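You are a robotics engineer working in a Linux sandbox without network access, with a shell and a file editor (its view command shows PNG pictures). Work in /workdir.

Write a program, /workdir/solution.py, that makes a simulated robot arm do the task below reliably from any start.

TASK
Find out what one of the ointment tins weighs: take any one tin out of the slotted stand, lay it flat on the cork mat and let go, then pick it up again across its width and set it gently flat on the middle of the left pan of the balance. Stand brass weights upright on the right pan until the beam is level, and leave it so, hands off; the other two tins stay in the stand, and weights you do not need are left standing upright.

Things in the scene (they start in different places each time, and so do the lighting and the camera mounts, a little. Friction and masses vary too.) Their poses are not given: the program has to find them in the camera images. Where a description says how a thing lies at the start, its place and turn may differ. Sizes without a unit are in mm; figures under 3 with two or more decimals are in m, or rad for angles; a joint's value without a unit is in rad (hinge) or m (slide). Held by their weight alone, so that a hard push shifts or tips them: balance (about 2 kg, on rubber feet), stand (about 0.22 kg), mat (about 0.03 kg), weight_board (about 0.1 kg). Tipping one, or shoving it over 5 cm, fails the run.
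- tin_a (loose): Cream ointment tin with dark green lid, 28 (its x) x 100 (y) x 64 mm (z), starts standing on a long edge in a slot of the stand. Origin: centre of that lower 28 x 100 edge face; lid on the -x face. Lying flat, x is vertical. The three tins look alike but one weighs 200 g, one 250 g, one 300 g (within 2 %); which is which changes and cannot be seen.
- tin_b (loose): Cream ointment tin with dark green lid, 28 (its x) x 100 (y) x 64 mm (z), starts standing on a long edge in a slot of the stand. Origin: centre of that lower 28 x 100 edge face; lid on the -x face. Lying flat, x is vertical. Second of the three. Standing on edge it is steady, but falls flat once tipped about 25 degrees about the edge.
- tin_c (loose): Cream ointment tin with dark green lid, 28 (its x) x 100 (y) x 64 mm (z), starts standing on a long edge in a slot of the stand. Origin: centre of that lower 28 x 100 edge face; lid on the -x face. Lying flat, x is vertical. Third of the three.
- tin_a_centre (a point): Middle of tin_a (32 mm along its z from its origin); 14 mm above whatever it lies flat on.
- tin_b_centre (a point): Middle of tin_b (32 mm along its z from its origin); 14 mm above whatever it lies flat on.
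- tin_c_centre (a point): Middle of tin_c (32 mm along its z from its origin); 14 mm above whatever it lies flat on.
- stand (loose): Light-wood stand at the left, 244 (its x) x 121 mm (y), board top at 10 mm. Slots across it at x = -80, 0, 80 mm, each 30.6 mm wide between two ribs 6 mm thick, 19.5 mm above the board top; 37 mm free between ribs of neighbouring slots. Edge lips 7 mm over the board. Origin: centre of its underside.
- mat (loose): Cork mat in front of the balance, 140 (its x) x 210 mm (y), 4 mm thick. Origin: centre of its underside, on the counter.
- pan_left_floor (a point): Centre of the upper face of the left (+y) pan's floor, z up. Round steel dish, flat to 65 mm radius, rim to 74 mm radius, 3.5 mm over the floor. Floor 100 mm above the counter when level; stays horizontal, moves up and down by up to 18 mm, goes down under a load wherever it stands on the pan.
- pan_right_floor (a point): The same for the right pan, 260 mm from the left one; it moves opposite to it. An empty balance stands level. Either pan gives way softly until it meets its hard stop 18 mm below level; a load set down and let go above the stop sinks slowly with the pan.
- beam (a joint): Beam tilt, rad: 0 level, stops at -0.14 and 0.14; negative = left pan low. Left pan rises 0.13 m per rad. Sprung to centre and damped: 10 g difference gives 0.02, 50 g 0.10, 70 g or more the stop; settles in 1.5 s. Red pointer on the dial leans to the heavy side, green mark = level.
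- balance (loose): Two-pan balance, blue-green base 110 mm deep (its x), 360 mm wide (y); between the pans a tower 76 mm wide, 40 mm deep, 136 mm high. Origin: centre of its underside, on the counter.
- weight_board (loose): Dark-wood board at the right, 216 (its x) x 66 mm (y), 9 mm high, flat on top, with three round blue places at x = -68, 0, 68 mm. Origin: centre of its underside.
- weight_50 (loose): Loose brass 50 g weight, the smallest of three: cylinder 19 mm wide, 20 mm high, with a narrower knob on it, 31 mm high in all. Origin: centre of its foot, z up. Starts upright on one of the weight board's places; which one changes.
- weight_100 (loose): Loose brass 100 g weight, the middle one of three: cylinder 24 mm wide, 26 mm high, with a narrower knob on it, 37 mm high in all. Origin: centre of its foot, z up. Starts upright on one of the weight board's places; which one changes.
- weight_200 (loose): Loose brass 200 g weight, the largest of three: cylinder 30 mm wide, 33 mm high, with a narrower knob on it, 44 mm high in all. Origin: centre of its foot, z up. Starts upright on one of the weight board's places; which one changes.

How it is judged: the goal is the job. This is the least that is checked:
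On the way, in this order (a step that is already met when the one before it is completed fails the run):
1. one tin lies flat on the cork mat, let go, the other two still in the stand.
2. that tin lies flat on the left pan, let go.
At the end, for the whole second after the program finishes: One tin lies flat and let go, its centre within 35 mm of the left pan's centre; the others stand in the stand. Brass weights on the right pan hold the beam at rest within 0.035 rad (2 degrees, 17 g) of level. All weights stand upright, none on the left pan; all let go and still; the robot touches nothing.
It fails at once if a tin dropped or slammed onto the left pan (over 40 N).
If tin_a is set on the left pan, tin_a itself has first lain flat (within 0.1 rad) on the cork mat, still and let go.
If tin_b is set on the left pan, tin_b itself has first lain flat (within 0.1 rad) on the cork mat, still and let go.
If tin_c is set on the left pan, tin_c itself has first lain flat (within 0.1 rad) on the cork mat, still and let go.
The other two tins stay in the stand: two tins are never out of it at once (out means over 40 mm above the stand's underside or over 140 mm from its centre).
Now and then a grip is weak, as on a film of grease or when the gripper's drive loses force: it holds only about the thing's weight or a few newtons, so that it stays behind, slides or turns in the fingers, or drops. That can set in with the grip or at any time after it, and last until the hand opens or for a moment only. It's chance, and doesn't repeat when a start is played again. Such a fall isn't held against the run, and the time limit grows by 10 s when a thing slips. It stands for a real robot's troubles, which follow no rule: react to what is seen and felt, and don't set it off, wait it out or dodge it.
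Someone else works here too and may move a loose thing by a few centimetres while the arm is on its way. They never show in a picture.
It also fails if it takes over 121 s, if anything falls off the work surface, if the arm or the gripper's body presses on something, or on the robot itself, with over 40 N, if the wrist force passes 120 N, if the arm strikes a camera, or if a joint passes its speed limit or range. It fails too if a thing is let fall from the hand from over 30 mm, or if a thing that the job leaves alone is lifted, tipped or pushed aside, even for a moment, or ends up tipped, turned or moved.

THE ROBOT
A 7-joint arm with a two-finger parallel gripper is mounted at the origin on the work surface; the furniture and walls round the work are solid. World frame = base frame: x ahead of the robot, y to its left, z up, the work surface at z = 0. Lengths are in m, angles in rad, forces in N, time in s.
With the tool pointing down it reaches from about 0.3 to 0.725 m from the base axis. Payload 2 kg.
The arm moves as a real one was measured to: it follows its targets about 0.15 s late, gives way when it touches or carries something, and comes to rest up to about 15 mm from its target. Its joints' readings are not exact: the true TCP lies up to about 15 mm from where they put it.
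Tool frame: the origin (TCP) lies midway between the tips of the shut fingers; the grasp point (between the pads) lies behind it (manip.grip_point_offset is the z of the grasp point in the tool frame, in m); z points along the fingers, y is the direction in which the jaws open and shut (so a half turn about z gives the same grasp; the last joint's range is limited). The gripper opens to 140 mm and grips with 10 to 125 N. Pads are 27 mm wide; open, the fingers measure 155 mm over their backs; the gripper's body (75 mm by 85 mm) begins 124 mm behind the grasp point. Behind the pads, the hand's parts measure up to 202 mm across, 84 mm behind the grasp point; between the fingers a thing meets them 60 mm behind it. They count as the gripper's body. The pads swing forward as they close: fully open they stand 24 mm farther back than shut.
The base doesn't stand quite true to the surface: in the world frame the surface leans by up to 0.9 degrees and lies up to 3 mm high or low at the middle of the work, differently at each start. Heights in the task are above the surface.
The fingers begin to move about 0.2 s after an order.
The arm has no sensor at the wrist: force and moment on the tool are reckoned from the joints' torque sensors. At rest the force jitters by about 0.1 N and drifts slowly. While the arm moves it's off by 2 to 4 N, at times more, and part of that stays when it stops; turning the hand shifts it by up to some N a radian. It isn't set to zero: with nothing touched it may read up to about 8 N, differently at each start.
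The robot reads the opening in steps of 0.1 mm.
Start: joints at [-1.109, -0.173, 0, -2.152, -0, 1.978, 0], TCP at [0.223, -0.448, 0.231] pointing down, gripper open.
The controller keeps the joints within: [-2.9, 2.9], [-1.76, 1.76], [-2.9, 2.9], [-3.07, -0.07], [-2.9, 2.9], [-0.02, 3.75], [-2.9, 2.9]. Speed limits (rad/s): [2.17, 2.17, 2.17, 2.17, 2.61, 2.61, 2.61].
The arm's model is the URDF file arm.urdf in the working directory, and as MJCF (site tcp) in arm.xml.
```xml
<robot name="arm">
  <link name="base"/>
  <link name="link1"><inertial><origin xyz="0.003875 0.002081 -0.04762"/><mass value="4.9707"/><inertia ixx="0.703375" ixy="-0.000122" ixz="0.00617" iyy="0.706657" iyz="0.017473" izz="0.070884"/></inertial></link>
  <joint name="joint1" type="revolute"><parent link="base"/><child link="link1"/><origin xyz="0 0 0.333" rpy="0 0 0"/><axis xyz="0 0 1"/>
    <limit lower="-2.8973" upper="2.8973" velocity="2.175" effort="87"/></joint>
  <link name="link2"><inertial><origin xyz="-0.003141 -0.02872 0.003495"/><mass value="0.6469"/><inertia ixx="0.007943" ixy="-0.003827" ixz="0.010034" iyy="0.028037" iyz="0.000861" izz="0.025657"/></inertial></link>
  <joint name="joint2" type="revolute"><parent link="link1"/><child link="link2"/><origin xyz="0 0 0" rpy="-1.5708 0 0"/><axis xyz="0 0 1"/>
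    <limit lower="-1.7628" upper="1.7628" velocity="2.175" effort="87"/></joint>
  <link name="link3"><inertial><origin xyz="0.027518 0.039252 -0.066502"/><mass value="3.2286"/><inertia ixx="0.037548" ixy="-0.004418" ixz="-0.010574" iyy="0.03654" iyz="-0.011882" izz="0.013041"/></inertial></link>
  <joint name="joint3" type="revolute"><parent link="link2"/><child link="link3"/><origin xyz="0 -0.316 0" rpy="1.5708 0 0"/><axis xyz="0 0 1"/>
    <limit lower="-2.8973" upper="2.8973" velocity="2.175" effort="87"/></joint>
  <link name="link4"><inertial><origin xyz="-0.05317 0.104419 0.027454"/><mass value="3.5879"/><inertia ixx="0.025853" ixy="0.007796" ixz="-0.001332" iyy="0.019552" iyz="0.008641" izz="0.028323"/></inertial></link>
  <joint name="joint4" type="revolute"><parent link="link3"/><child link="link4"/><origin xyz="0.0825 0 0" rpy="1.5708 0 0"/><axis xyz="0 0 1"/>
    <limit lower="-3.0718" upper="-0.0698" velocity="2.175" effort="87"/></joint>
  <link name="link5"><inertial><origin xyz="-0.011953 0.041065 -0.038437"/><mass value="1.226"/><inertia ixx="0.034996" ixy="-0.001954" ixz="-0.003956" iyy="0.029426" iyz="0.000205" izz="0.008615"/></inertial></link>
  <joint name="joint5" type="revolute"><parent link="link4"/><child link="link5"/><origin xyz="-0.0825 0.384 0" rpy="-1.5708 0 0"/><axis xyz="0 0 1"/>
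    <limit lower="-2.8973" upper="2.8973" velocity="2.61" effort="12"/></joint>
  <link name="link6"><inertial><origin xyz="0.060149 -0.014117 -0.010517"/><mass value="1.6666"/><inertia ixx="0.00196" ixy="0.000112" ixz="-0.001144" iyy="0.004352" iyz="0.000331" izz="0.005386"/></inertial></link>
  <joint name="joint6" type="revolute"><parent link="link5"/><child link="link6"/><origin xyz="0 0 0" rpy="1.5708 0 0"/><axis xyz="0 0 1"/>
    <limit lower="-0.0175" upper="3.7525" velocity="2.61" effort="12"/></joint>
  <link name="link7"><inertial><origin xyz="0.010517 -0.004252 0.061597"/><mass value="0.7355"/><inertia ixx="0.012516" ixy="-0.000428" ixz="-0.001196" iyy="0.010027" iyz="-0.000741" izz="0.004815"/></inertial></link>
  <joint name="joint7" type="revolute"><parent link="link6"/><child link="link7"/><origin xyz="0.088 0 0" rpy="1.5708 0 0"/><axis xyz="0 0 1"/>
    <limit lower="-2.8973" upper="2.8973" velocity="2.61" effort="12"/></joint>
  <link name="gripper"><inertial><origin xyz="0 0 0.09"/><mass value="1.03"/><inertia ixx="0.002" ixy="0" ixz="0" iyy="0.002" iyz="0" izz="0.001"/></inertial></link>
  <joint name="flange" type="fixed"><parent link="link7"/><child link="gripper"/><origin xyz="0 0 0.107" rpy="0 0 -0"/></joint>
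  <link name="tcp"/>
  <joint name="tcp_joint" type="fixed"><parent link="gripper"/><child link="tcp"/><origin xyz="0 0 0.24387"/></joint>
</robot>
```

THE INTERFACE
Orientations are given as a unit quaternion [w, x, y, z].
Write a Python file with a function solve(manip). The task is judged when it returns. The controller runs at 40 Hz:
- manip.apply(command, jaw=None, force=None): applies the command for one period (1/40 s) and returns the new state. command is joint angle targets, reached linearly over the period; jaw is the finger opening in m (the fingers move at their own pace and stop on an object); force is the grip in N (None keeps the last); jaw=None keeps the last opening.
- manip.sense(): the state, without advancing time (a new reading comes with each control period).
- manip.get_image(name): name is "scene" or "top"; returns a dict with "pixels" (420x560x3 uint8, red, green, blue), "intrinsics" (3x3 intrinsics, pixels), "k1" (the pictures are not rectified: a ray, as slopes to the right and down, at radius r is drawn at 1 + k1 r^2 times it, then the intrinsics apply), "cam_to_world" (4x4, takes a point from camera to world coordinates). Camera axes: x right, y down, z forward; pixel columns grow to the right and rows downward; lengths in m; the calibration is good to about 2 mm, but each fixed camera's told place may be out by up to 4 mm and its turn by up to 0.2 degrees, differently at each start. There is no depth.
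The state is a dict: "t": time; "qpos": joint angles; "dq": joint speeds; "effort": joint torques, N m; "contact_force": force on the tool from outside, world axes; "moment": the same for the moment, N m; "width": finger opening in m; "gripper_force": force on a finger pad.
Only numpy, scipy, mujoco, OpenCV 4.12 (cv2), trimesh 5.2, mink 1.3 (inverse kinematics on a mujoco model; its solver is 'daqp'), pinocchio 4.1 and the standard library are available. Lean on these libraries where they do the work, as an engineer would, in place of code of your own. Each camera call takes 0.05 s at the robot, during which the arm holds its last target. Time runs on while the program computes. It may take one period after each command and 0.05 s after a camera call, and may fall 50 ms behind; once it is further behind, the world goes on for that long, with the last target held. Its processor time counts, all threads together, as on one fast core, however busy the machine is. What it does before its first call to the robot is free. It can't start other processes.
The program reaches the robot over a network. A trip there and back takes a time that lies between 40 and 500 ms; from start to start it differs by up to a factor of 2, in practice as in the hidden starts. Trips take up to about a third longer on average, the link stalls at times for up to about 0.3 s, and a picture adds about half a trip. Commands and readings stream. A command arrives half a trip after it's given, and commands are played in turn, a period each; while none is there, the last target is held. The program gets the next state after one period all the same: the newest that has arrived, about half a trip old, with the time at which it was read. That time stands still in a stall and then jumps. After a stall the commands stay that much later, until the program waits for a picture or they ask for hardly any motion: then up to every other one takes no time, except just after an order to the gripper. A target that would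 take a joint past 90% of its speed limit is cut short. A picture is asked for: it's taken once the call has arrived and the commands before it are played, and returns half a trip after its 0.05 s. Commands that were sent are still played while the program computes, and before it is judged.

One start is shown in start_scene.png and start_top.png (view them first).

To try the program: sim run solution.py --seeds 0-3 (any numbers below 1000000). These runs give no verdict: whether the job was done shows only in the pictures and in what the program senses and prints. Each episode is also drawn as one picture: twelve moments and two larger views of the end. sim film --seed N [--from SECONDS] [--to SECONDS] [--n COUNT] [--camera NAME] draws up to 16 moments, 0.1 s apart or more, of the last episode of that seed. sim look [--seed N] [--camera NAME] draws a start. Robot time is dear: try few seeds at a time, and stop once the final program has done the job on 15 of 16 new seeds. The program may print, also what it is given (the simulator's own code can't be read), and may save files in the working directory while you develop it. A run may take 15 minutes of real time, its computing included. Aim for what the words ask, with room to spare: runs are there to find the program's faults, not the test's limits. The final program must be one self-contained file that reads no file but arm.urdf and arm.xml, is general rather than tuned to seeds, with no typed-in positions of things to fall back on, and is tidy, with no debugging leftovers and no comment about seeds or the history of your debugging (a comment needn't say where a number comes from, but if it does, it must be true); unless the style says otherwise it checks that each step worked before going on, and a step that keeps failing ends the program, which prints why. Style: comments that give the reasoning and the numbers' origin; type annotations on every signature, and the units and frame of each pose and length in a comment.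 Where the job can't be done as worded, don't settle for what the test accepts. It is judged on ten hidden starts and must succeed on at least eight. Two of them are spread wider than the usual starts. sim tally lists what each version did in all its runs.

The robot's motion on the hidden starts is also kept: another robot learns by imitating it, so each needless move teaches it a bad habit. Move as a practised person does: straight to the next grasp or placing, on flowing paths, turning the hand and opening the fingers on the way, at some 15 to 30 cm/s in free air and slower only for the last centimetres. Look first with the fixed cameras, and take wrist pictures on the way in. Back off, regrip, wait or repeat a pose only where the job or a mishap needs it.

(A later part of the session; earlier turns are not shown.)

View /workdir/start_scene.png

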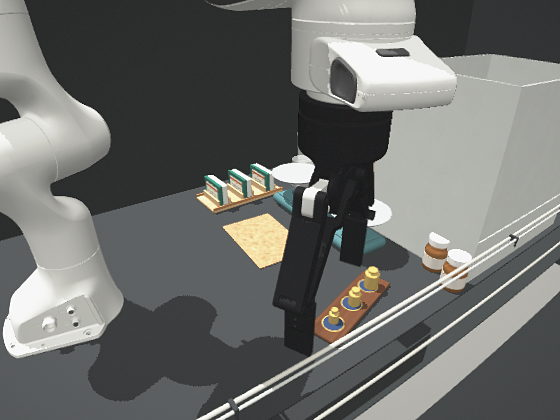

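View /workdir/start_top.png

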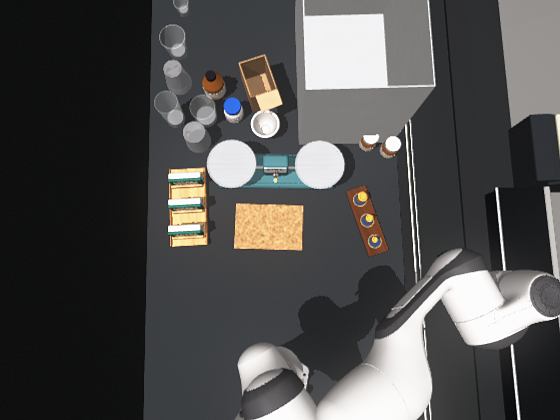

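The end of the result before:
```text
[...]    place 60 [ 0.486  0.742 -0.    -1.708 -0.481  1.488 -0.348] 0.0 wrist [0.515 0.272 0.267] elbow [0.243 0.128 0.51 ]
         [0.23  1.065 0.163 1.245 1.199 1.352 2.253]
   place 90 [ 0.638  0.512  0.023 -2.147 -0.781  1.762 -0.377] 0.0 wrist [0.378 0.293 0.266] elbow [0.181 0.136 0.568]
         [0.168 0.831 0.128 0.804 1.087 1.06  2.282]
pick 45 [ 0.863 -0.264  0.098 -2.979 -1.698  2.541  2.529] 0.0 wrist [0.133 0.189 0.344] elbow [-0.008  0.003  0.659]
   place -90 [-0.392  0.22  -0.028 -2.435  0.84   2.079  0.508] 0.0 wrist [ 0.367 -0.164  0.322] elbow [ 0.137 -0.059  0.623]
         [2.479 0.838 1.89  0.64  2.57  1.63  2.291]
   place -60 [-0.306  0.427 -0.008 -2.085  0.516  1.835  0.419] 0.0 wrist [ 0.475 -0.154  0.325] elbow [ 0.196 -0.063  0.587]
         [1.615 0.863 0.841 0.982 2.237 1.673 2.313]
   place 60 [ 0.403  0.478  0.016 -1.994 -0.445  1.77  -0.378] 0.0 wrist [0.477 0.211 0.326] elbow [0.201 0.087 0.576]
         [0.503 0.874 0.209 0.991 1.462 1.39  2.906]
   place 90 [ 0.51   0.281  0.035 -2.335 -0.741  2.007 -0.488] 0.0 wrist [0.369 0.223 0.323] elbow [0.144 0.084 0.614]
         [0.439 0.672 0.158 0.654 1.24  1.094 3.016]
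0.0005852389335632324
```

```bash
cd /workdir; (cat dev/kin.py | sed 's#/workdir/##'; cat <<'E'
import pickle,time
def solve(manip):
    log=[];pics=[];S={'q':manip.sense()['qpos'].copy()}
    def ap(q,jaw=None):
        s=manip.apply(q,jaw=jaw);S['q']=q;log.append((q.copy(),jaw,s));return s
    def go(p,R,T,jaw=None):
        for q in line(S['q'],p,R,int(T*40)): ap(q,jaw)
    def hold(T,jaw=None):
        for _ in range(int(T*40)): ap(S['q'],jaw)
    def look(n,c=('scene','top')):
        d={'name':n,'cmd':S['q'].copy(),'i':len(log)}
        for k in c: d[k]=manip.get_image(k);d['s_'+k]=manip.sense()
        pics.append(d)
    look('start')
    full=FULL
    if full:
        for yaw,ws in ((-35,(.14,.10,.064,.025,0)),(-80,(0,.064,.14)),(-125,(.14,.064))):
            go([.33,-.32,.2],ori(yaw),1.2)
            for w in ws:
                hold(1.0,w);look('geo',('scene',))
    go([.36,0,.2],ori(0,15),1.6,.14)
    go([.37,.27,.14],ori(0,30),1.6);hold(.4);look('tin')
    go([.40,.03,.10],ori(-105,-60),2.5,.1);hold(.4);look('lay')
    go([.40,.03,.14],ori(-60,-30),1.2,.1)
    go([.42,.03,.07],ori(-15),1.2,.1);hold(.4);look('mat')
    go([.45,.07,.17],ori(-15),.8,.064)
    go([.59,.12,.15],ori(0),1,.064);hold(.4);look('lpan')
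    go([.47,-.1,.19],ori(0),1.2,.06)
    go([.50,-.28,.09],ori(0),1.2,.06);hold(.4);look('w')
    go([.47,-.26,.18],ori(0),.8,.03)
    go([.58,-.15,.16],ori(0),1,.03);hold(.4);look('rpan')
    go([.42,-.1,.17],ori(0),1,.0)
    go([.42,.03,.03],ori(0),1.2,.0);hold(.4);look('low')
    f0=log[-1][2]['contact_force'][2]
    for z in np.arange(.03,-.03,-.0004):
        s=ap(ik([.42,.03,z],ori(0),S['q']))
        if s['contact_force'][2]-f0>12: break
    hold(.6);look('touch')
    go([.42,.03,.05],ori(0),.6);hold(.5)
    pickle.dump((log,pics),open('data/p1_%d.pkl'%int(time.time()),'wb'))
E
) > dev/probe1.py; sed -i 's/FULL/True/' dev/probe1.py; sim run dev/probe1.py --seeds 0; ls pics
```

```text
seed 0: ran (48.38 s)
  peaks (forces smoothed over 0.04 s; joint_speed as a share of its limit): {'wrist_N': 23.75, 'joint_speed': 0.76}
seed 0 drawn, picture: /workdir/pics/film_3_0.png
1 run
a.png
b.png
film_3_0.png
look_1.png
look_10.png
look_11.png
look_12.png
look_13.png
look_14.png
look_2.png
look_3.png
look_4.png
look_5.png
look_6.png
look_7.png
look_8.png
look_9.png
```

View /workdir/pics/film_3_0.png

```bash
cd /workdir/dev; python -c "
from kin import *
from u import *
np.set_printoptions(precision=4,suppress=True,linewidth=170)
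log,pics=pickle.load(open(sorted(glob.glob('../data/p1*'))[0],'rb'))
for d in pics:
    s=d['s_scene'];print(d['name'],round(s['t'],2),(fk(s['qpos'])[0]-fk(d['cmd'])[0])*1000,(s['qpos']-d['cmd']),s['contact_force'].round(1),s['width'])
i=pics[-2]['i']
for q,j,s in log[i::4]: print(round(s['t'],3),fk(q)[0],fk(s['qpos'])[0],s['contact_force'].round(1))
def ann(d,k):
    im=d[k];px=crop(im['pixels'],0,0,560,420,1,.7).copy();p,R=fk(d['s_'+k]['qpos']);u=proj(im,p);cv2.circle(px,tuple(u.round().astype(int).tolist()),2,(255,0,0),-1);return px
P=[d for d in pics if 'top' in d][1:]
save('a',np.vstack([np.hstack([ann(d,'scene') for d in P[i:i+3]]) for i in (0,3)]))
save('b',np.vstack([np.hstack([ann(d,'top') for d in P[i:i+3]]) for i in (0,3)]))
"
```

View /workdir/pics/a.png

View /workdir/pics/b.png

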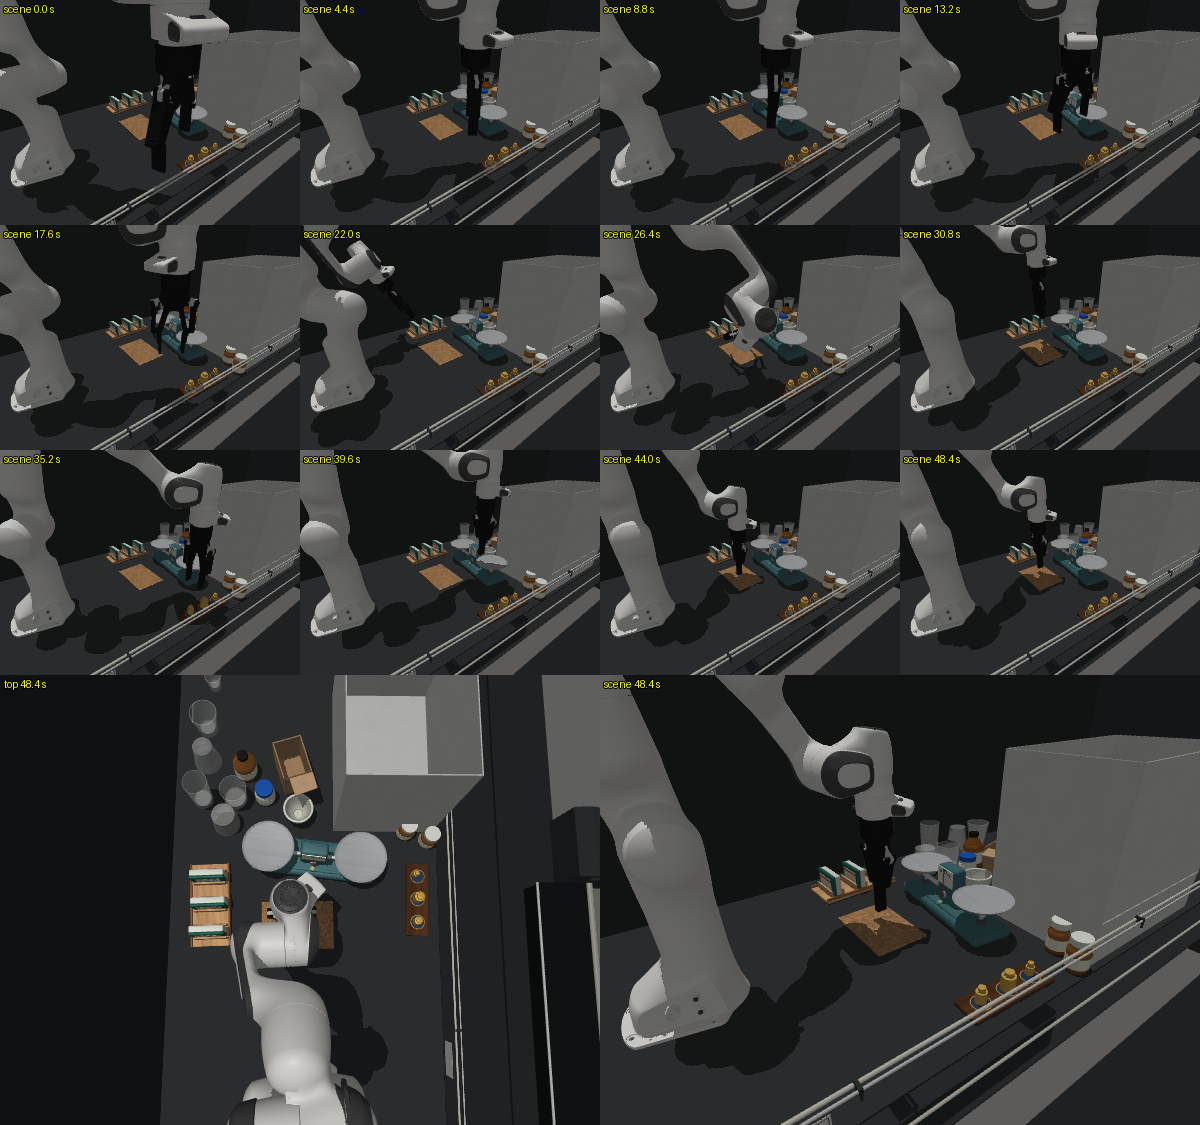

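```text
start 0.24 [ 0.002  -0.0184  0.0051] [-0.  0. -0.  0.  0.  0. -0.] [ 2.1  1.5 -2.9] 0.14003900000000002
geo 3.17 [ 0.0936  3.4913 -2.2697] [-0.0111  0.021   0.0106  0.0203  0.014  -0.0252  0.0125] [-1.5  2.7 -5.3] 0.14003900000000002
geo 4.53 [ 0.1227  3.4441 -2.2367] [-0.0111  0.021   0.0106  0.0203  0.014  -0.025   0.0126] [-1.5  2.8 -5.3] 0.09995300000000001
geo 5.88 [ 0.1171  3.4635 -2.2514] [-0.0111  0.021   0.0106  0.0202  0.014  -0.025   0.0126] [-1.7  2.4 -5.3] 0.064059
geo 7.2 [ 0.1283  3.4478 -2.2255] [-0.0111  0.0209  0.0106  0.0202  0.014  -0.025   0.0126] [-1.7  3.  -5.3] 0.025021
geo 8.63 [ 0.1325  3.4483 -2.2298] [-0.0111  0.021   0.0106  0.0202  0.014  -0.025   0.0125] [-1.2  3.  -5.3] 0.0
geo 11.2 [-0.4573  2.7998 -2.2334] [-0.0094  0.0209  0.0069  0.0202  0.0135 -0.0249 -0.0279] [ 2.9  1.8 -3.3] 0.0
geo 12.55 [-0.4483  2.8182 -2.2468] [-0.0094  0.0209  0.0069  0.0202  0.0135 -0.0249 -0.028 ] [ 3.1  1.9 -3.5] 0.064059
geo 13.87 [-0.433   2.7886 -2.2181] [-0.0094  0.0209  0.0069  0.0202  0.0135 -0.0249 -0.0279] [ 2.7  1.7 -3.1] 0.14003900000000002
geo 16.4 [-0.5198  2.9317 -2.3707] [-0.0076  0.0208  0.0053  0.0199  0.013  -0.0249 -0.0274] [ 4.9 -0.3 -4.7] 0.14003900000000002
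geo 17.78 [-0.5458  2.9249 -2.385 ] [-0.0076  0.0208  0.0052  0.0199  0.013  -0.0249 -0.0274] [ 5.1 -1.2 -4.9] 0.064059
tin 21.73 [-2.8555 -4.914  -3.9094] [-0.0176 -0.0025  0.0197 -0.0071  0.0238 -0.0044 -0.0309] [-1.8  1.8 -7.3] 0.14003900000000002
lay 25.33 [-5.0177 -3.6802 -9.8396] [ 0.0177 -0.0078 -0.0116 -0.0143 -0.012   0.0353 -0.0234] [ 2.5 -0.1 -1.8] 0.09995300000000001
mat 29.03 [-2.7903  1.6048 -2.8018] [-0.0079  0.0179  0.0084  0.0165  0.0116 -0.0218  0.0126] [-3.   2.8 -3.5] 0.09995300000000001
lpan 32.08 [ 4.5723  3.4461 -4.743 ] [-0.0054  0.0003  0.0042 -0.0177  0.0123  0.0391  0.0121] [-1.4  1.  -3.3] 0.064059
w 35.57 [-4.2927 -0.2508 -3.3534] [ 0.0019  0.0014 -0.0024 -0.0059 -0.0091 -0.0002  0.0175] [-3.3 -0.5 -4.2] 0.059998
rpan 38.51 [-0.9987 -0.2765 -3.3694] [-0.0077 -0.0048  0.0074 -0.0169 -0.0018  0.0178 -0.021 ] [-0.2 -0.5 -3.9] 0.029999
low 41.8 [-5.0787 -0.8802 -2.8287] [-0.0112  0.0059  0.0101  0.0021  0.0017 -0.0132 -0.024 ] [-3.6  2.5 -4.2] 0.0
touch 45.35 [-4.635  -0.6354 16.7691] [-0.0112 -0.0489  0.0103  0.0072  0.003  -0.0726 -0.0242] [-9.5  0.1 18.3] 0.0
42.158 [0.42 0.03 0.03] [0.415  0.0291 0.0272] [-3.4  2.5 -4.7]
42.258 [0.42   0.03   0.0284] [0.4149 0.0291 0.0272] [-3.4  2.5 -4.6]
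42.375 [0.42   0.03   0.0268] [0.4149 0.0291 0.0272] [-3.3  2.3 -4.4]
42.475 [0.42   0.03   0.0252] [0.415  0.0292 0.0272] [-3.3  2.3 -4.4]
42.567 [0.42   0.03   0.0236] [0.415  0.0291 0.0272] [-3.7  2.  -4.2]
42.683 [0.42  0.03  0.022] [0.4151 0.0292 0.0272] [-2.6  2.1 -4.8]
42.775 [0.42   0.03   0.0204] [0.4153 0.0291 0.027 ] [-1.9  2.1 -4.2]
42.875 [0.42   0.03   0.0188] [0.4154 0.0292 0.0261] [-2.4  1.8 -2.6]
42.958 [0.42   0.03   0.0172] [0.4154 0.0292 0.0247] [-3.2  0.2 -3.9]
43.083 [0.42   0.03   0.0156] [0.4154 0.0292 0.0223] [-3.4  0.2 -2.5]
43.183 [0.42  0.03  0.014] [0.4154 0.0293 0.0206] [-3.   1.7 -4.1]
43.275 [0.42   0.03   0.0124] [0.4155 0.0293 0.0191] [-2.4  2.1 -3.1]
43.35 [0.42   0.03   0.0108] [0.4155 0.0293 0.018 ] [-3.   3.3 -4.2]
43.483 [0.42   0.03   0.0092] [0.4155 0.0293 0.0161] [-3.7  1.7 -3.9]
43.575 [0.42   0.03   0.0076] [0.4155 0.0293 0.0147] [-4.1  1.2 -3.6]
43.683 [0.42  0.03  0.006] [0.4155 0.0294 0.013 ] [-4.3  1.5 -2.4]
43.758 [0.42   0.03   0.0044] [0.4155 0.0294 0.0118] [-4.6  1.7 -2.7]
43.867 [0.42   0.03   0.0028] [0.4155 0.0294 0.0111] [-5.2  0.6  3.8]
43.875 [0.42   0.03   0.0012] [0.4155 0.0294 0.0111] [-5.2  0.6  3.6]
44.075 [ 0.42    0.03   -0.0004] [0.4155 0.0294 0.0111] [-4.8  0.2  4.1]
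44.183 [ 0.42   0.03  -0.002] [0.4155 0.0294 0.0111] [-5.   0.4  4.8]
44.258 [ 0.42    0.03   -0.0036] [0.4155 0.0294 0.011 ] [-5.5  0.1  6.4]
44.358 [ 0.42    0.03   -0.0052] [0.4154 0.0294 0.011 ] [-6.6  0.2  8.3]
44.467 [ 0.42   0.03  -0.006] [0.4154 0.0294 0.0109] [-7.1  0.3 10.6]
44.575 [ 0.42   0.03  -0.006] [0.4154 0.0294 0.0109] [-7.8  0.5 13.2]
44.675 [ 0.42   0.03  -0.006] [0.4154 0.0294 0.0108] [-8.6  0.5 15.4]
44.775 [ 0.42   0.03  -0.006] [0.4154 0.0294 0.0108] [-9.4  0.4 17.5]
44.883 [ 0.42   0.03  -0.006] [0.4154 0.0294 0.0108] [-9.5  0.4 18.3]
44.975 [ 0.42   0.03  -0.006] [0.4154 0.0294 0.0108] [-9.3  0.3 18.4]
45.792 [ 0.42    0.03   -0.0057] [0.4154 0.0294 0.0108] [-9.4  0.1 18.3]
45.883 [ 0.42    0.03   -0.0002] [0.4154 0.0294 0.0108] [-9.5  0.1 18.4]
46.0 [0.42   0.03   0.0134] [0.4154 0.0294 0.0108] [-9.4  0.2 18.2]
46.1 [0.42   0.03   0.0306] [0.4154 0.0294 0.0108] [-9.6  0.2 18.5]
46.208 [0.42   0.03   0.0442] [0.4155 0.0294 0.0109] [-8.9  0.1 13.8]
46.308 [0.42   0.03   0.0497] [0.4157 0.0294 0.0111] [-6.3  0.3  2. ]
46.417 [0.42 0.03 0.05] [0.4174 0.0295 0.013 ] [-5.6  1.  -7.9]
46.483 [0.42 0.03 0.05] [0.4221 0.0298 0.0182] [-4.5  0.7 -3.6]
46.583 [0.42 0.03 0.05] [0.4276 0.03   0.0311] [-0.9  1.  -2.4]
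46.717 [0.42 0.03 0.05] [0.4285 0.0299 0.046 ] [-3.3  0.4 -3.8]
46.808 [0.42 0.03 0.05] [0.4277 0.0298 0.0496] [-1.2  1.5 -1.7]
```

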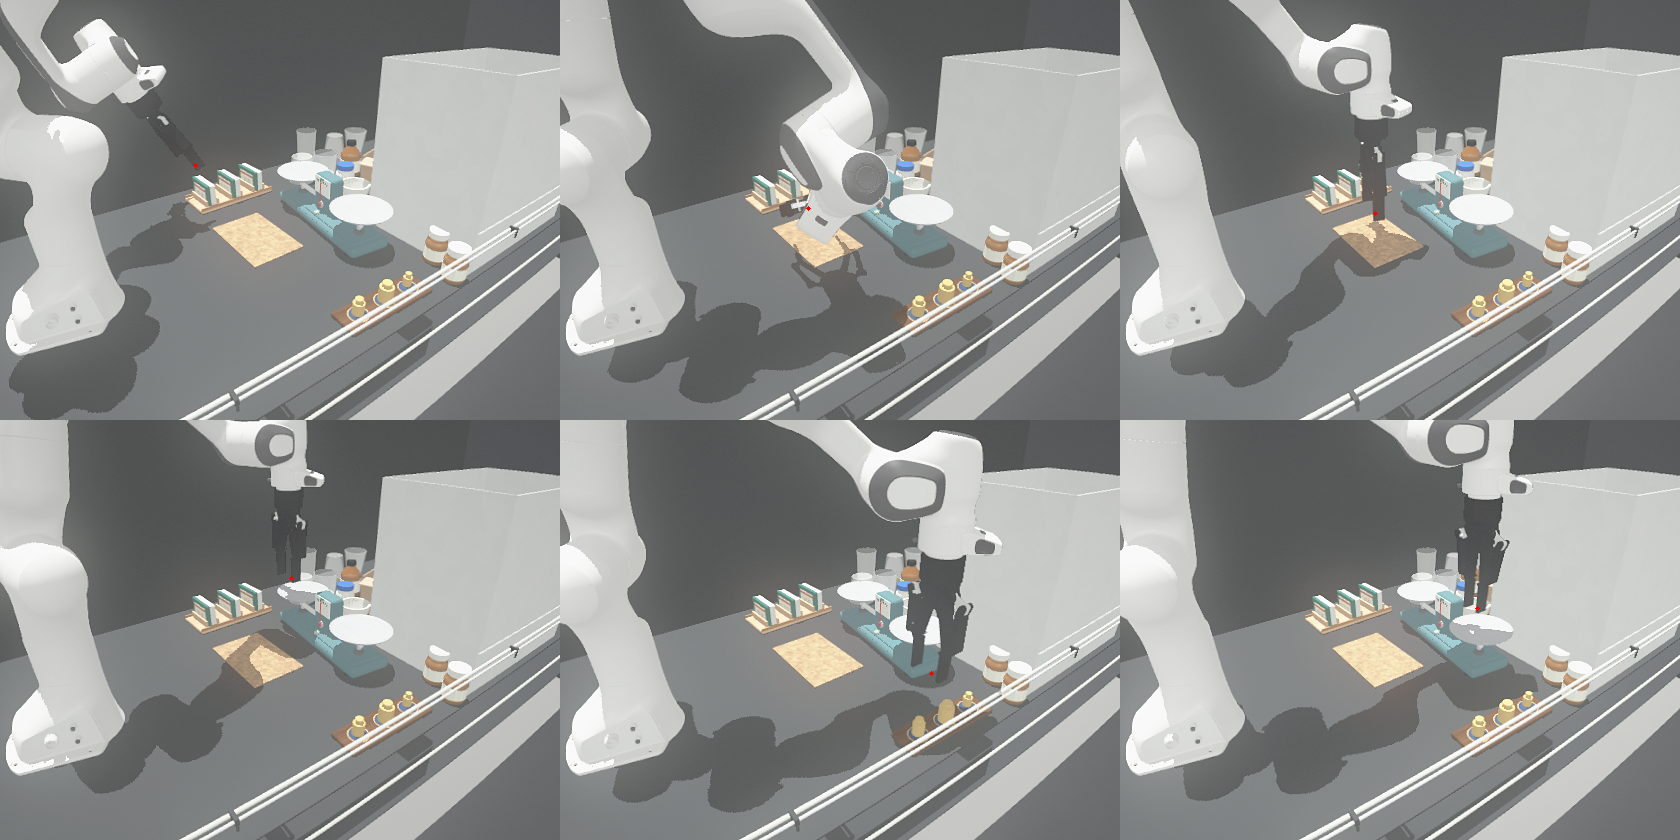

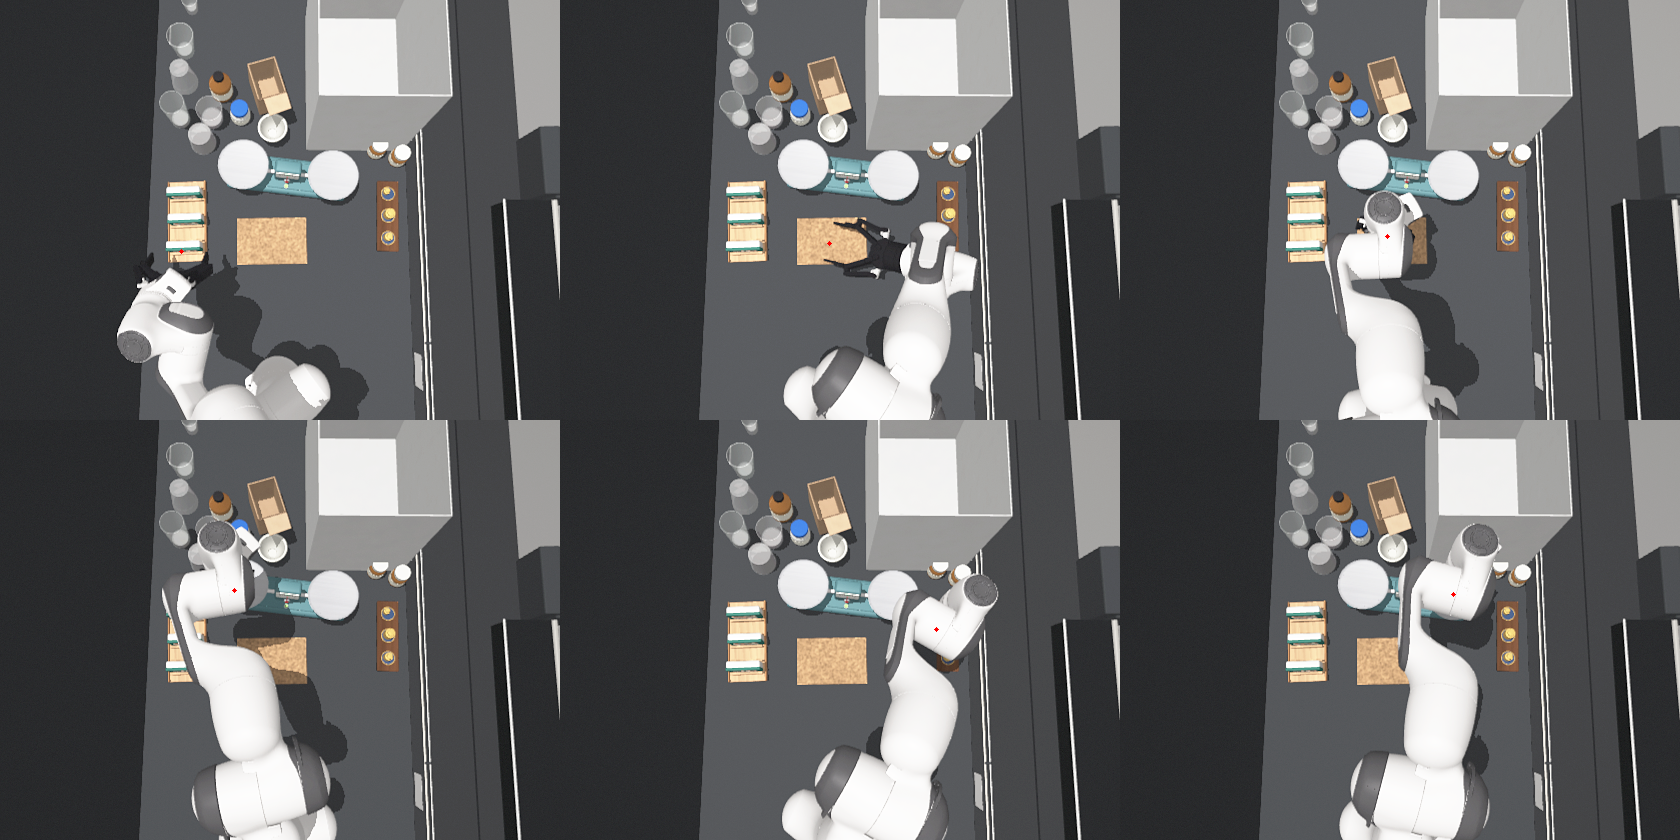

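```bash
cd /workdir/dev; cat > dyn.py <<'E'
from kin import *
from u import *
from scipy.optimize import least_squares
from scipy.signal import savgol_filter
np.set_printoptions(precision=3,suppress=True,linewidth=170)
log,pics=pickle.load(open(sorted(glob.glob('../data/p1*'))[0],'rb'))
def jac(q):
    dat.qpos[:]=q;mujoco.mj_kinematics(m,dat);mujoco.mj_comPos(m,dat);J=np.zeros((6,7));mujoco.mj_jacSite(m,dat,J[:3],J[3:],0);return J
def jacf(q,back):
    J=jac(q);p=dat.site_xpos[0]-back*dat.site_xmat[0].reshape(3,3)[:,2];mujoco.mj_jac(m,dat,J[:3],J[3:],p,m.nbody-1);return J
Kq=np.diag([40,30,50,25,35,25,10.])
for d in pics:
    s=d['s_scene'];q=s['qpos'];e=d['cmd']-q;J=jacf(q,.24387);K=Kq+J.T@np.diag([750]*3+[15]*3)@J
    print(d['name'].ljust(6),(jac(q)@e)[3:],K@e, (jac(q).T@np.r_[s['contact_force'],s['moment']]))
print(np.diff([s['t'] for q,j,s in log[:120]]))
E
python dyn.py; python -c "
from kin import *
from u import *
log,pics=pickle.load(open(sorted(glob.glob('../data/p1*'))[0],'rb'))
G=[d for d in pics if d['name']=='geo']
L=[crop(d['scene']['pixels'],260,60,420,280,3,.6) for d in G]
save('a',np.vstack([np.hstack([L[i] for i in r]) for r in ((0,2,4,5),(6,7,8,9))]))
"
```

View /workdir/pics/a.png

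```text
start  [0. 0. 0.] [ 0.006  0.002  0.007 -0.003 -0.001 -0.003 -0.   ] [ 1.305  1.599  1.195 -1.666  0.959 -0.516 -0.044]
geo    [-0.024 -0.013  0.02 ] [ 0.501 -2.167 -0.431  0.075 -0.767  0.847 -0.427] [ 0.564  3.209  0.494 -4.185  0.06  -1.859 -0.14 ]
geo    [-0.023 -0.013  0.02 ] [ 0.509 -2.152 -0.424  0.059 -0.767  0.839 -0.429] [ 0.595  3.251  0.532 -4.244  0.029 -1.907 -0.151]
geo    [-0.024 -0.013  0.02 ] [ 0.503 -2.157 -0.429  0.067 -0.767  0.841 -0.428] [ 0.404  3.272  0.37  -4.225 -0.108 -1.886 -0.144]
geo    [-0.023 -0.013  0.02 ] [ 0.501 -2.145 -0.43   0.056 -0.766  0.837 -0.428] [ 0.633  3.362  0.566 -4.465  0.04  -2.085 -0.161]
geo    [-0.023 -0.013  0.02 ] [ 0.501 -2.148 -0.43   0.057 -0.766  0.837 -0.427] [ 0.778  3.256  0.673 -4.232  0.224 -1.89  -0.151]
geo    [-0.024 -0.012 -0.019] [ 0.203 -2.132 -0.443  0.054 -0.45   0.834  0.56 ] [ 1.591  1.227  1.296 -1.032  1.251  0.146 -0.089]
geo    [-0.024 -0.012 -0.019] [ 0.196 -2.137 -0.45   0.06  -0.451  0.835  0.561] [ 1.648  1.273  1.332 -1.055  1.351  0.179 -0.068]
geo    [-0.024 -0.012 -0.019] [ 0.203 -2.125 -0.444  0.047 -0.451  0.829  0.56 ] [ 1.486  1.141  1.204 -0.962  1.196  0.158 -0.078]
geo    [-0.024 -0.012 -0.019] [ 0.115 -2.176 -0.376  0.124 -0.435  0.852  0.554] [ 1.593  1.029  1.26   0.089  1.33   1.497 -0.161]
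geo    [-0.024 -0.012 -0.019] [ 0.126 -2.18  -0.365  0.132 -0.434  0.853  0.553] [ 1.328  0.913  1.051  0.473  1.104  1.859 -0.128]
tin    [ 0.017 -0.01  -0.007] [ 0.834 -0.932 -0.975  1.869 -0.658  0.65   0.53 ] [ 1.373  4.986  0.41  -5.183  1.168 -0.645 -0.287]
lay    [ 0.039  0.011 -0.015] [-0.585 -0.304  0.748  1.335  1.017 -1.317  0.612] [-0.387 -0.729 -0.527  1.693 -0.077  2.582 -0.006]
mat    [-0.005 -0.024  0.021] [ 0.543 -1.759 -0.186  0.031 -0.707  0.838 -0.439] [ 1.448  2.687  1.241 -3.477  0.552 -1.752 -0.198]
lpan   [-0.015  0.018  0.02 ] [ 0.67  -1.846  0.204  1.782 -0.723 -0.968 -0.425] [ 0.873  2.54   0.879 -2.424  0.212 -1.048 -0.086]
w      [ 0.003 -0.01   0.012] [ 0.322 -1.6    0.52   1.748  0.294  0.482 -0.357] [-1.021  3.388 -1.182 -3.525 -1.008 -1.577 -0.162]
rpan   [ 0.002  0.005 -0.021] [ 0.182 -1.158 -0.498  1.9    0.248 -0.122  0.532] [-0.304  2.335 -0.374 -1.832 -0.459 -0.362 -0.003]
low    [ 0.001 -0.017 -0.022] [ 0.295 -1.378 -0.663  1.271  0.202  0.851  0.563] [ 1.326  3.366  1.232 -4.203  0.304 -2.093 -0.185]
touch  [ 0.    -0.016 -0.021] [ 0.294  6.458 -0.668 -4.029  0.151  1.067  0.555] [ 0.494 -1.85   0.481 -2.412 -0.075 -4.55  -0.184]
[0.025 0.025 0.017 0.008 0.008 0.042 0.017 0.025 0.025 0.058 0.017 0.025 0.025 0.033 0.025 0.008 0.025 0.025 0.017 0.025 0.025 0.042 0.025 0.008 0.025 0.025 0.05  0.025
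 0.    0.025 0.025 0.017 0.025 0.025 0.05  0.025 0.033 0.025 0.025 0.025 0.025 0.    0.025 0.025 0.042 0.025 0.033 0.025 0.017 0.017 0.025 0.042 0.025 0.017 0.    0.025
 0.025 0.058 0.017 0.008 0.025 0.025 0.033 0.025 0.033 0.025 0.025 0.025 0.025 0.008 0.008 0.025 0.025 0.058 0.008 0.017 0.025 0.05  0.025 0.017 0.    0.025 0.025 0.058
 0.033 0.025 0.025 0.392 0.025 0.025 0.008 0.025 0.025 0.033 0.025 0.017 0.025 0.025 0.033 0.025 0.017 0.008 0.025 0.025 0.058 0.025 0.025 0.025 0.017 0.025 0.025 0.033
 0.025 0.025 0.025 0.017 0.025 0.025 0.025]
```

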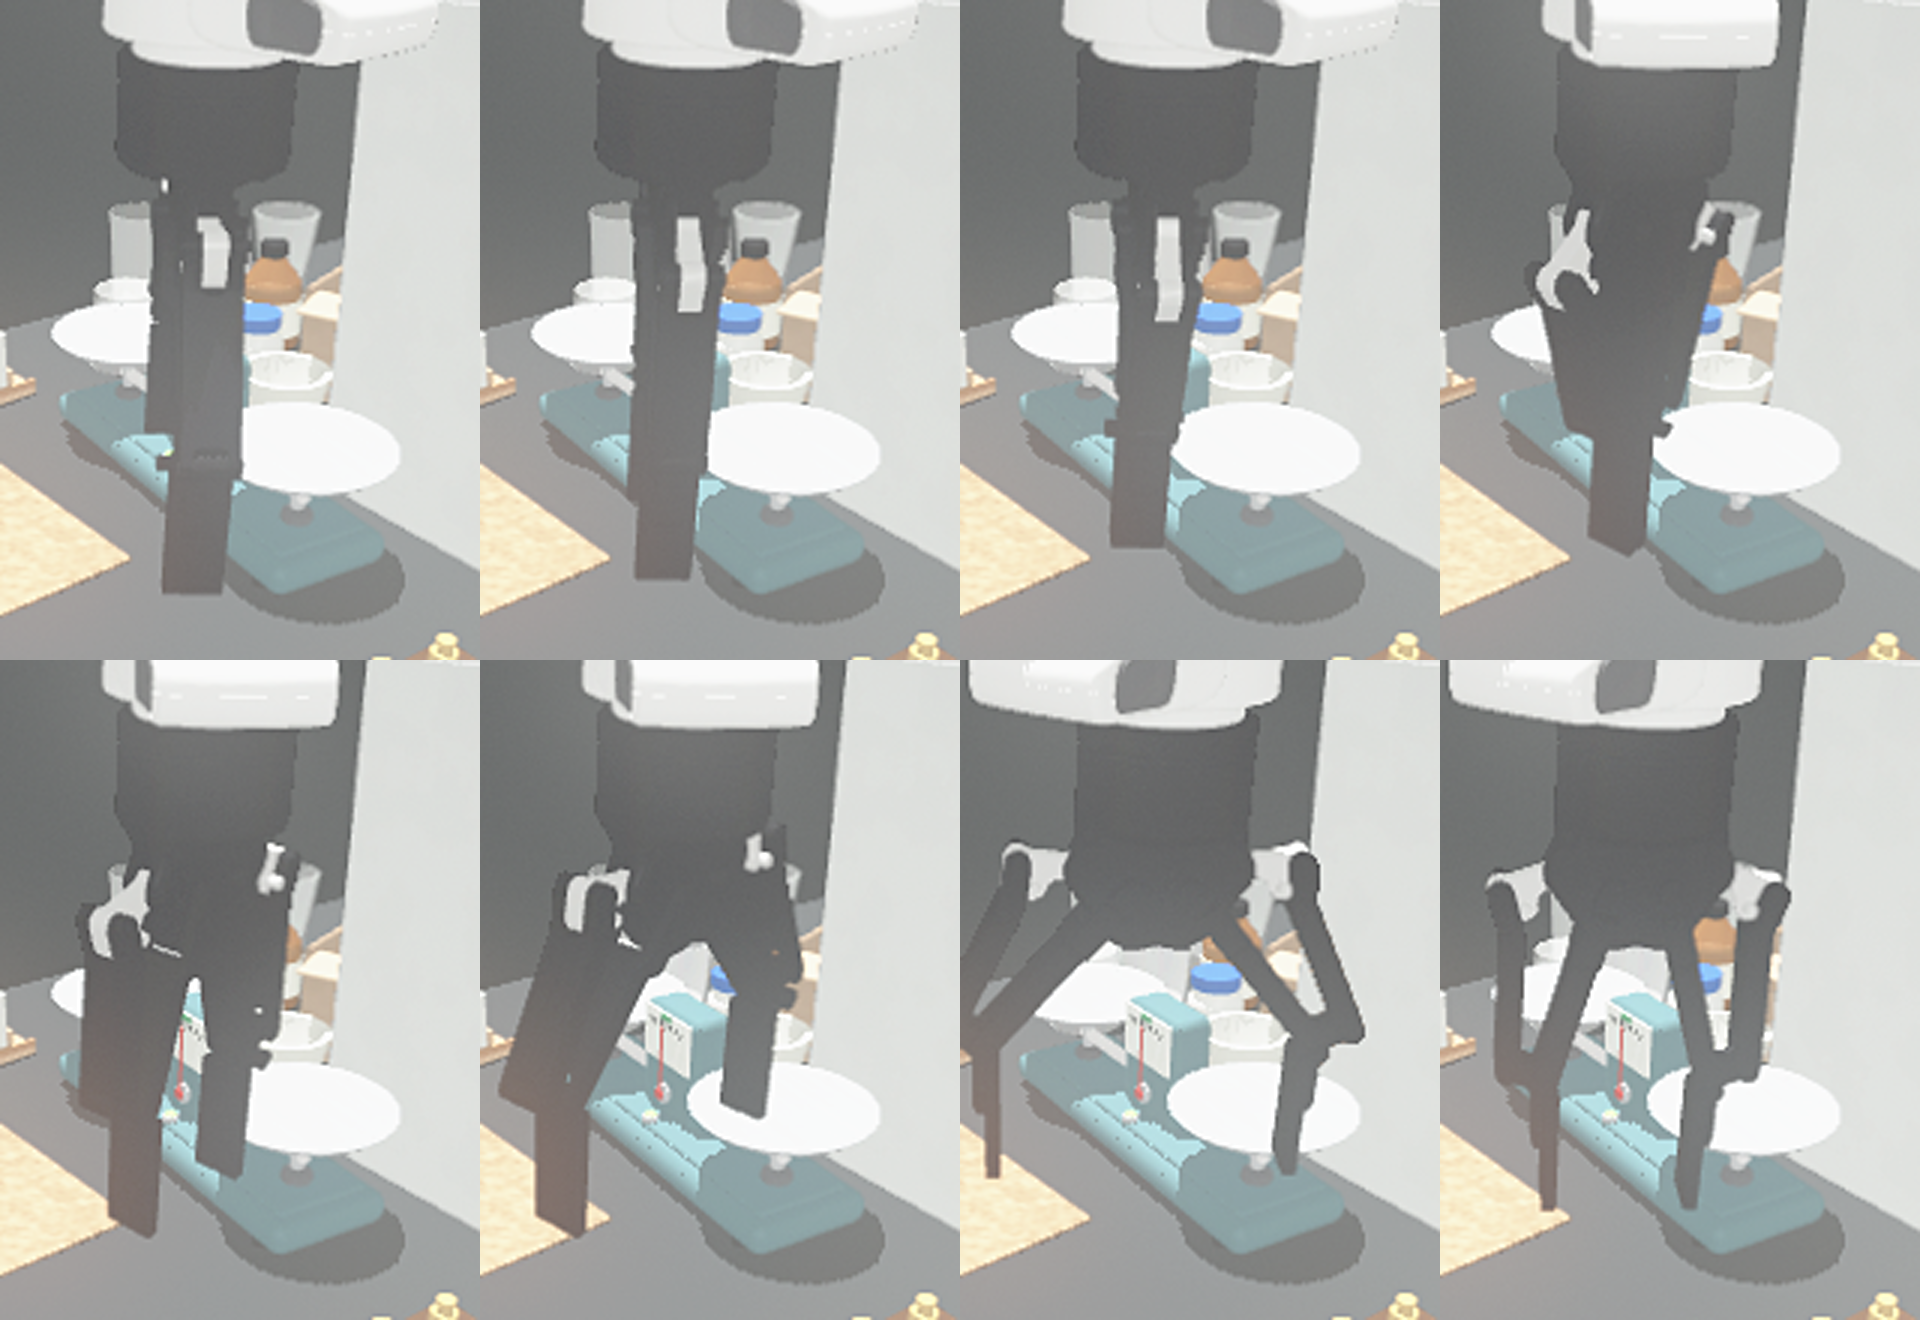

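```bash
cd /workdir/dev; cat > dyn2.py <<'E'
exec(open('dyn.py').read().split('for d in pics')[0])
from scipy.interpolate import interp1d
idx=[d['i'] for d in pics]+[len(log)]
segs=[]
m.opt.gravity[:]=0
for a,b in zip(idx[:-3],idx[1:-2]):
    L=log[a:b];t=np.array([s['t'] for _,_,s in L]);Q=np.array([s['qpos'] for _,_,s in L]);V=np.array([s['dq'] for _,_,s in L]);C=np.array([q for q,_,_ in L])
    if np.ptp(C,axis=0).max()<.1: continue
    t0=np.median(t-np.arange(len(t))*.025);tu,k=np.unique(t,return_index=True)
    tt=np.arange(tu[0],tu[-1],.025);Qi=interp1d(tu,Q[k],axis=0,kind='cubic')(tt);Vi=savgol_filter(Qi,9,3,deriv=1,delta=.025,axis=0);Ai=savgol_filter(Qi,9,3,deriv=2,delta=.025,axis=0)
    tau=[];Js=[]
    for q,v,ac in zip(Qi,Vi,Ai):
        Js.append(jacf(q,.24387));dat.qpos[:]=q;dat.qvel[:]=v;dat.qacc[:]=ac;mujoco.mj_inverse(m,dat);tau.append(dat.qfrc_inverse.copy())
    segs.append((tt-t0,Qi,Vi,np.array(tau),np.array(Js),C))
n=len(segs)
def res(x,show=False):
    kx=np.repeat(x[:2],3);dx=np.repeat(x[2:4],3);dq=x[4:11];F=x[11:18];B=x[18:25];out=[];kq=np.diag(Kq)*x[25]
    for (t,Q,V,tau,J,C),d in zip(segs,x[26:]):
        c=interp1d(np.arange(len(C))*.025+d,C,axis=0,bounds_error=False,fill_value=(C[0],C[-1]))(t);e=c-Q
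        r=kq*e-dq*V+np.einsum('nij,ni->nj',J,kx*np.einsum('nij,nj->ni',J,e)-dx*np.einsum('nij,nj->ni',J,V))-tau-F*np.sign(V)-B
        r=np.where(np.abs(V)>.015,r,np.nan);out.append(r)
    r=np.vstack(out)
    if show: print('rms',np.sqrt(np.nanmean(r**2,0)));return r
    return np.nan_to_num(r).ravel()
x0=np.r_[750,15,37,2,4,6,5,5,3,2,1,[.7]*7,[0]*7,1,[.2]*n]
r=least_squares(res,x0,loss='soft_l1',f_scale=.2,x_scale=np.abs(x0)+.5);x=r.x
print(x[:4],'\nD',x[4:11],'\nF',x[11:18],'\nB',x[18:25],x[25],x[26:]);res(x,True)
free=np.r_[11:25,26:26+n]
def r2(y): x=x0.copy();x[free]=y;return res(x)
r=least_squares(r2,x0[free],loss='soft_l1',f_scale=.2);x=x0.copy();x[free]=r.x
print(x[:4],'\nD',x[4:11],'\nF',x[11:18],'\nB',x[18:25],x[25],x[26:]);res(x,True)
E
python dyn2.py
```

```text
[283.726   0.813  38.981   0.254] 
D [1.911 2.022 1.46  1.637 1.676 1.048 0.463] 
F [0.575 0.485 0.421 0.545 0.222 0.217 0.092] 
B [ 0.047 -0.304  0.01   0.505  0.014  0.008  0.007] 0.2760692440264375 [0.223 0.219 0.232 0.27  0.363 0.301 0.196 0.22  0.186 0.214]
rms [0.853 0.902 0.627 0.8   0.162 0.139 0.064]
[750.  15.  37.   2.] 
D [4. 6. 5. 5. 3. 2. 1.] 
F [1.093 1.219 0.68  0.97  0.858 0.966 0.504] 
B [ 0.037 -0.883 -0.023  0.975  0.137 -0.01   0.06 ] 1.0 [0.322 0.296 0.31  0.363 0.447 0.399 0.298 0.312 0.295 0.311]
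rms [1.992 1.326 1.543 1.594 0.614 0.261 0.417]
```

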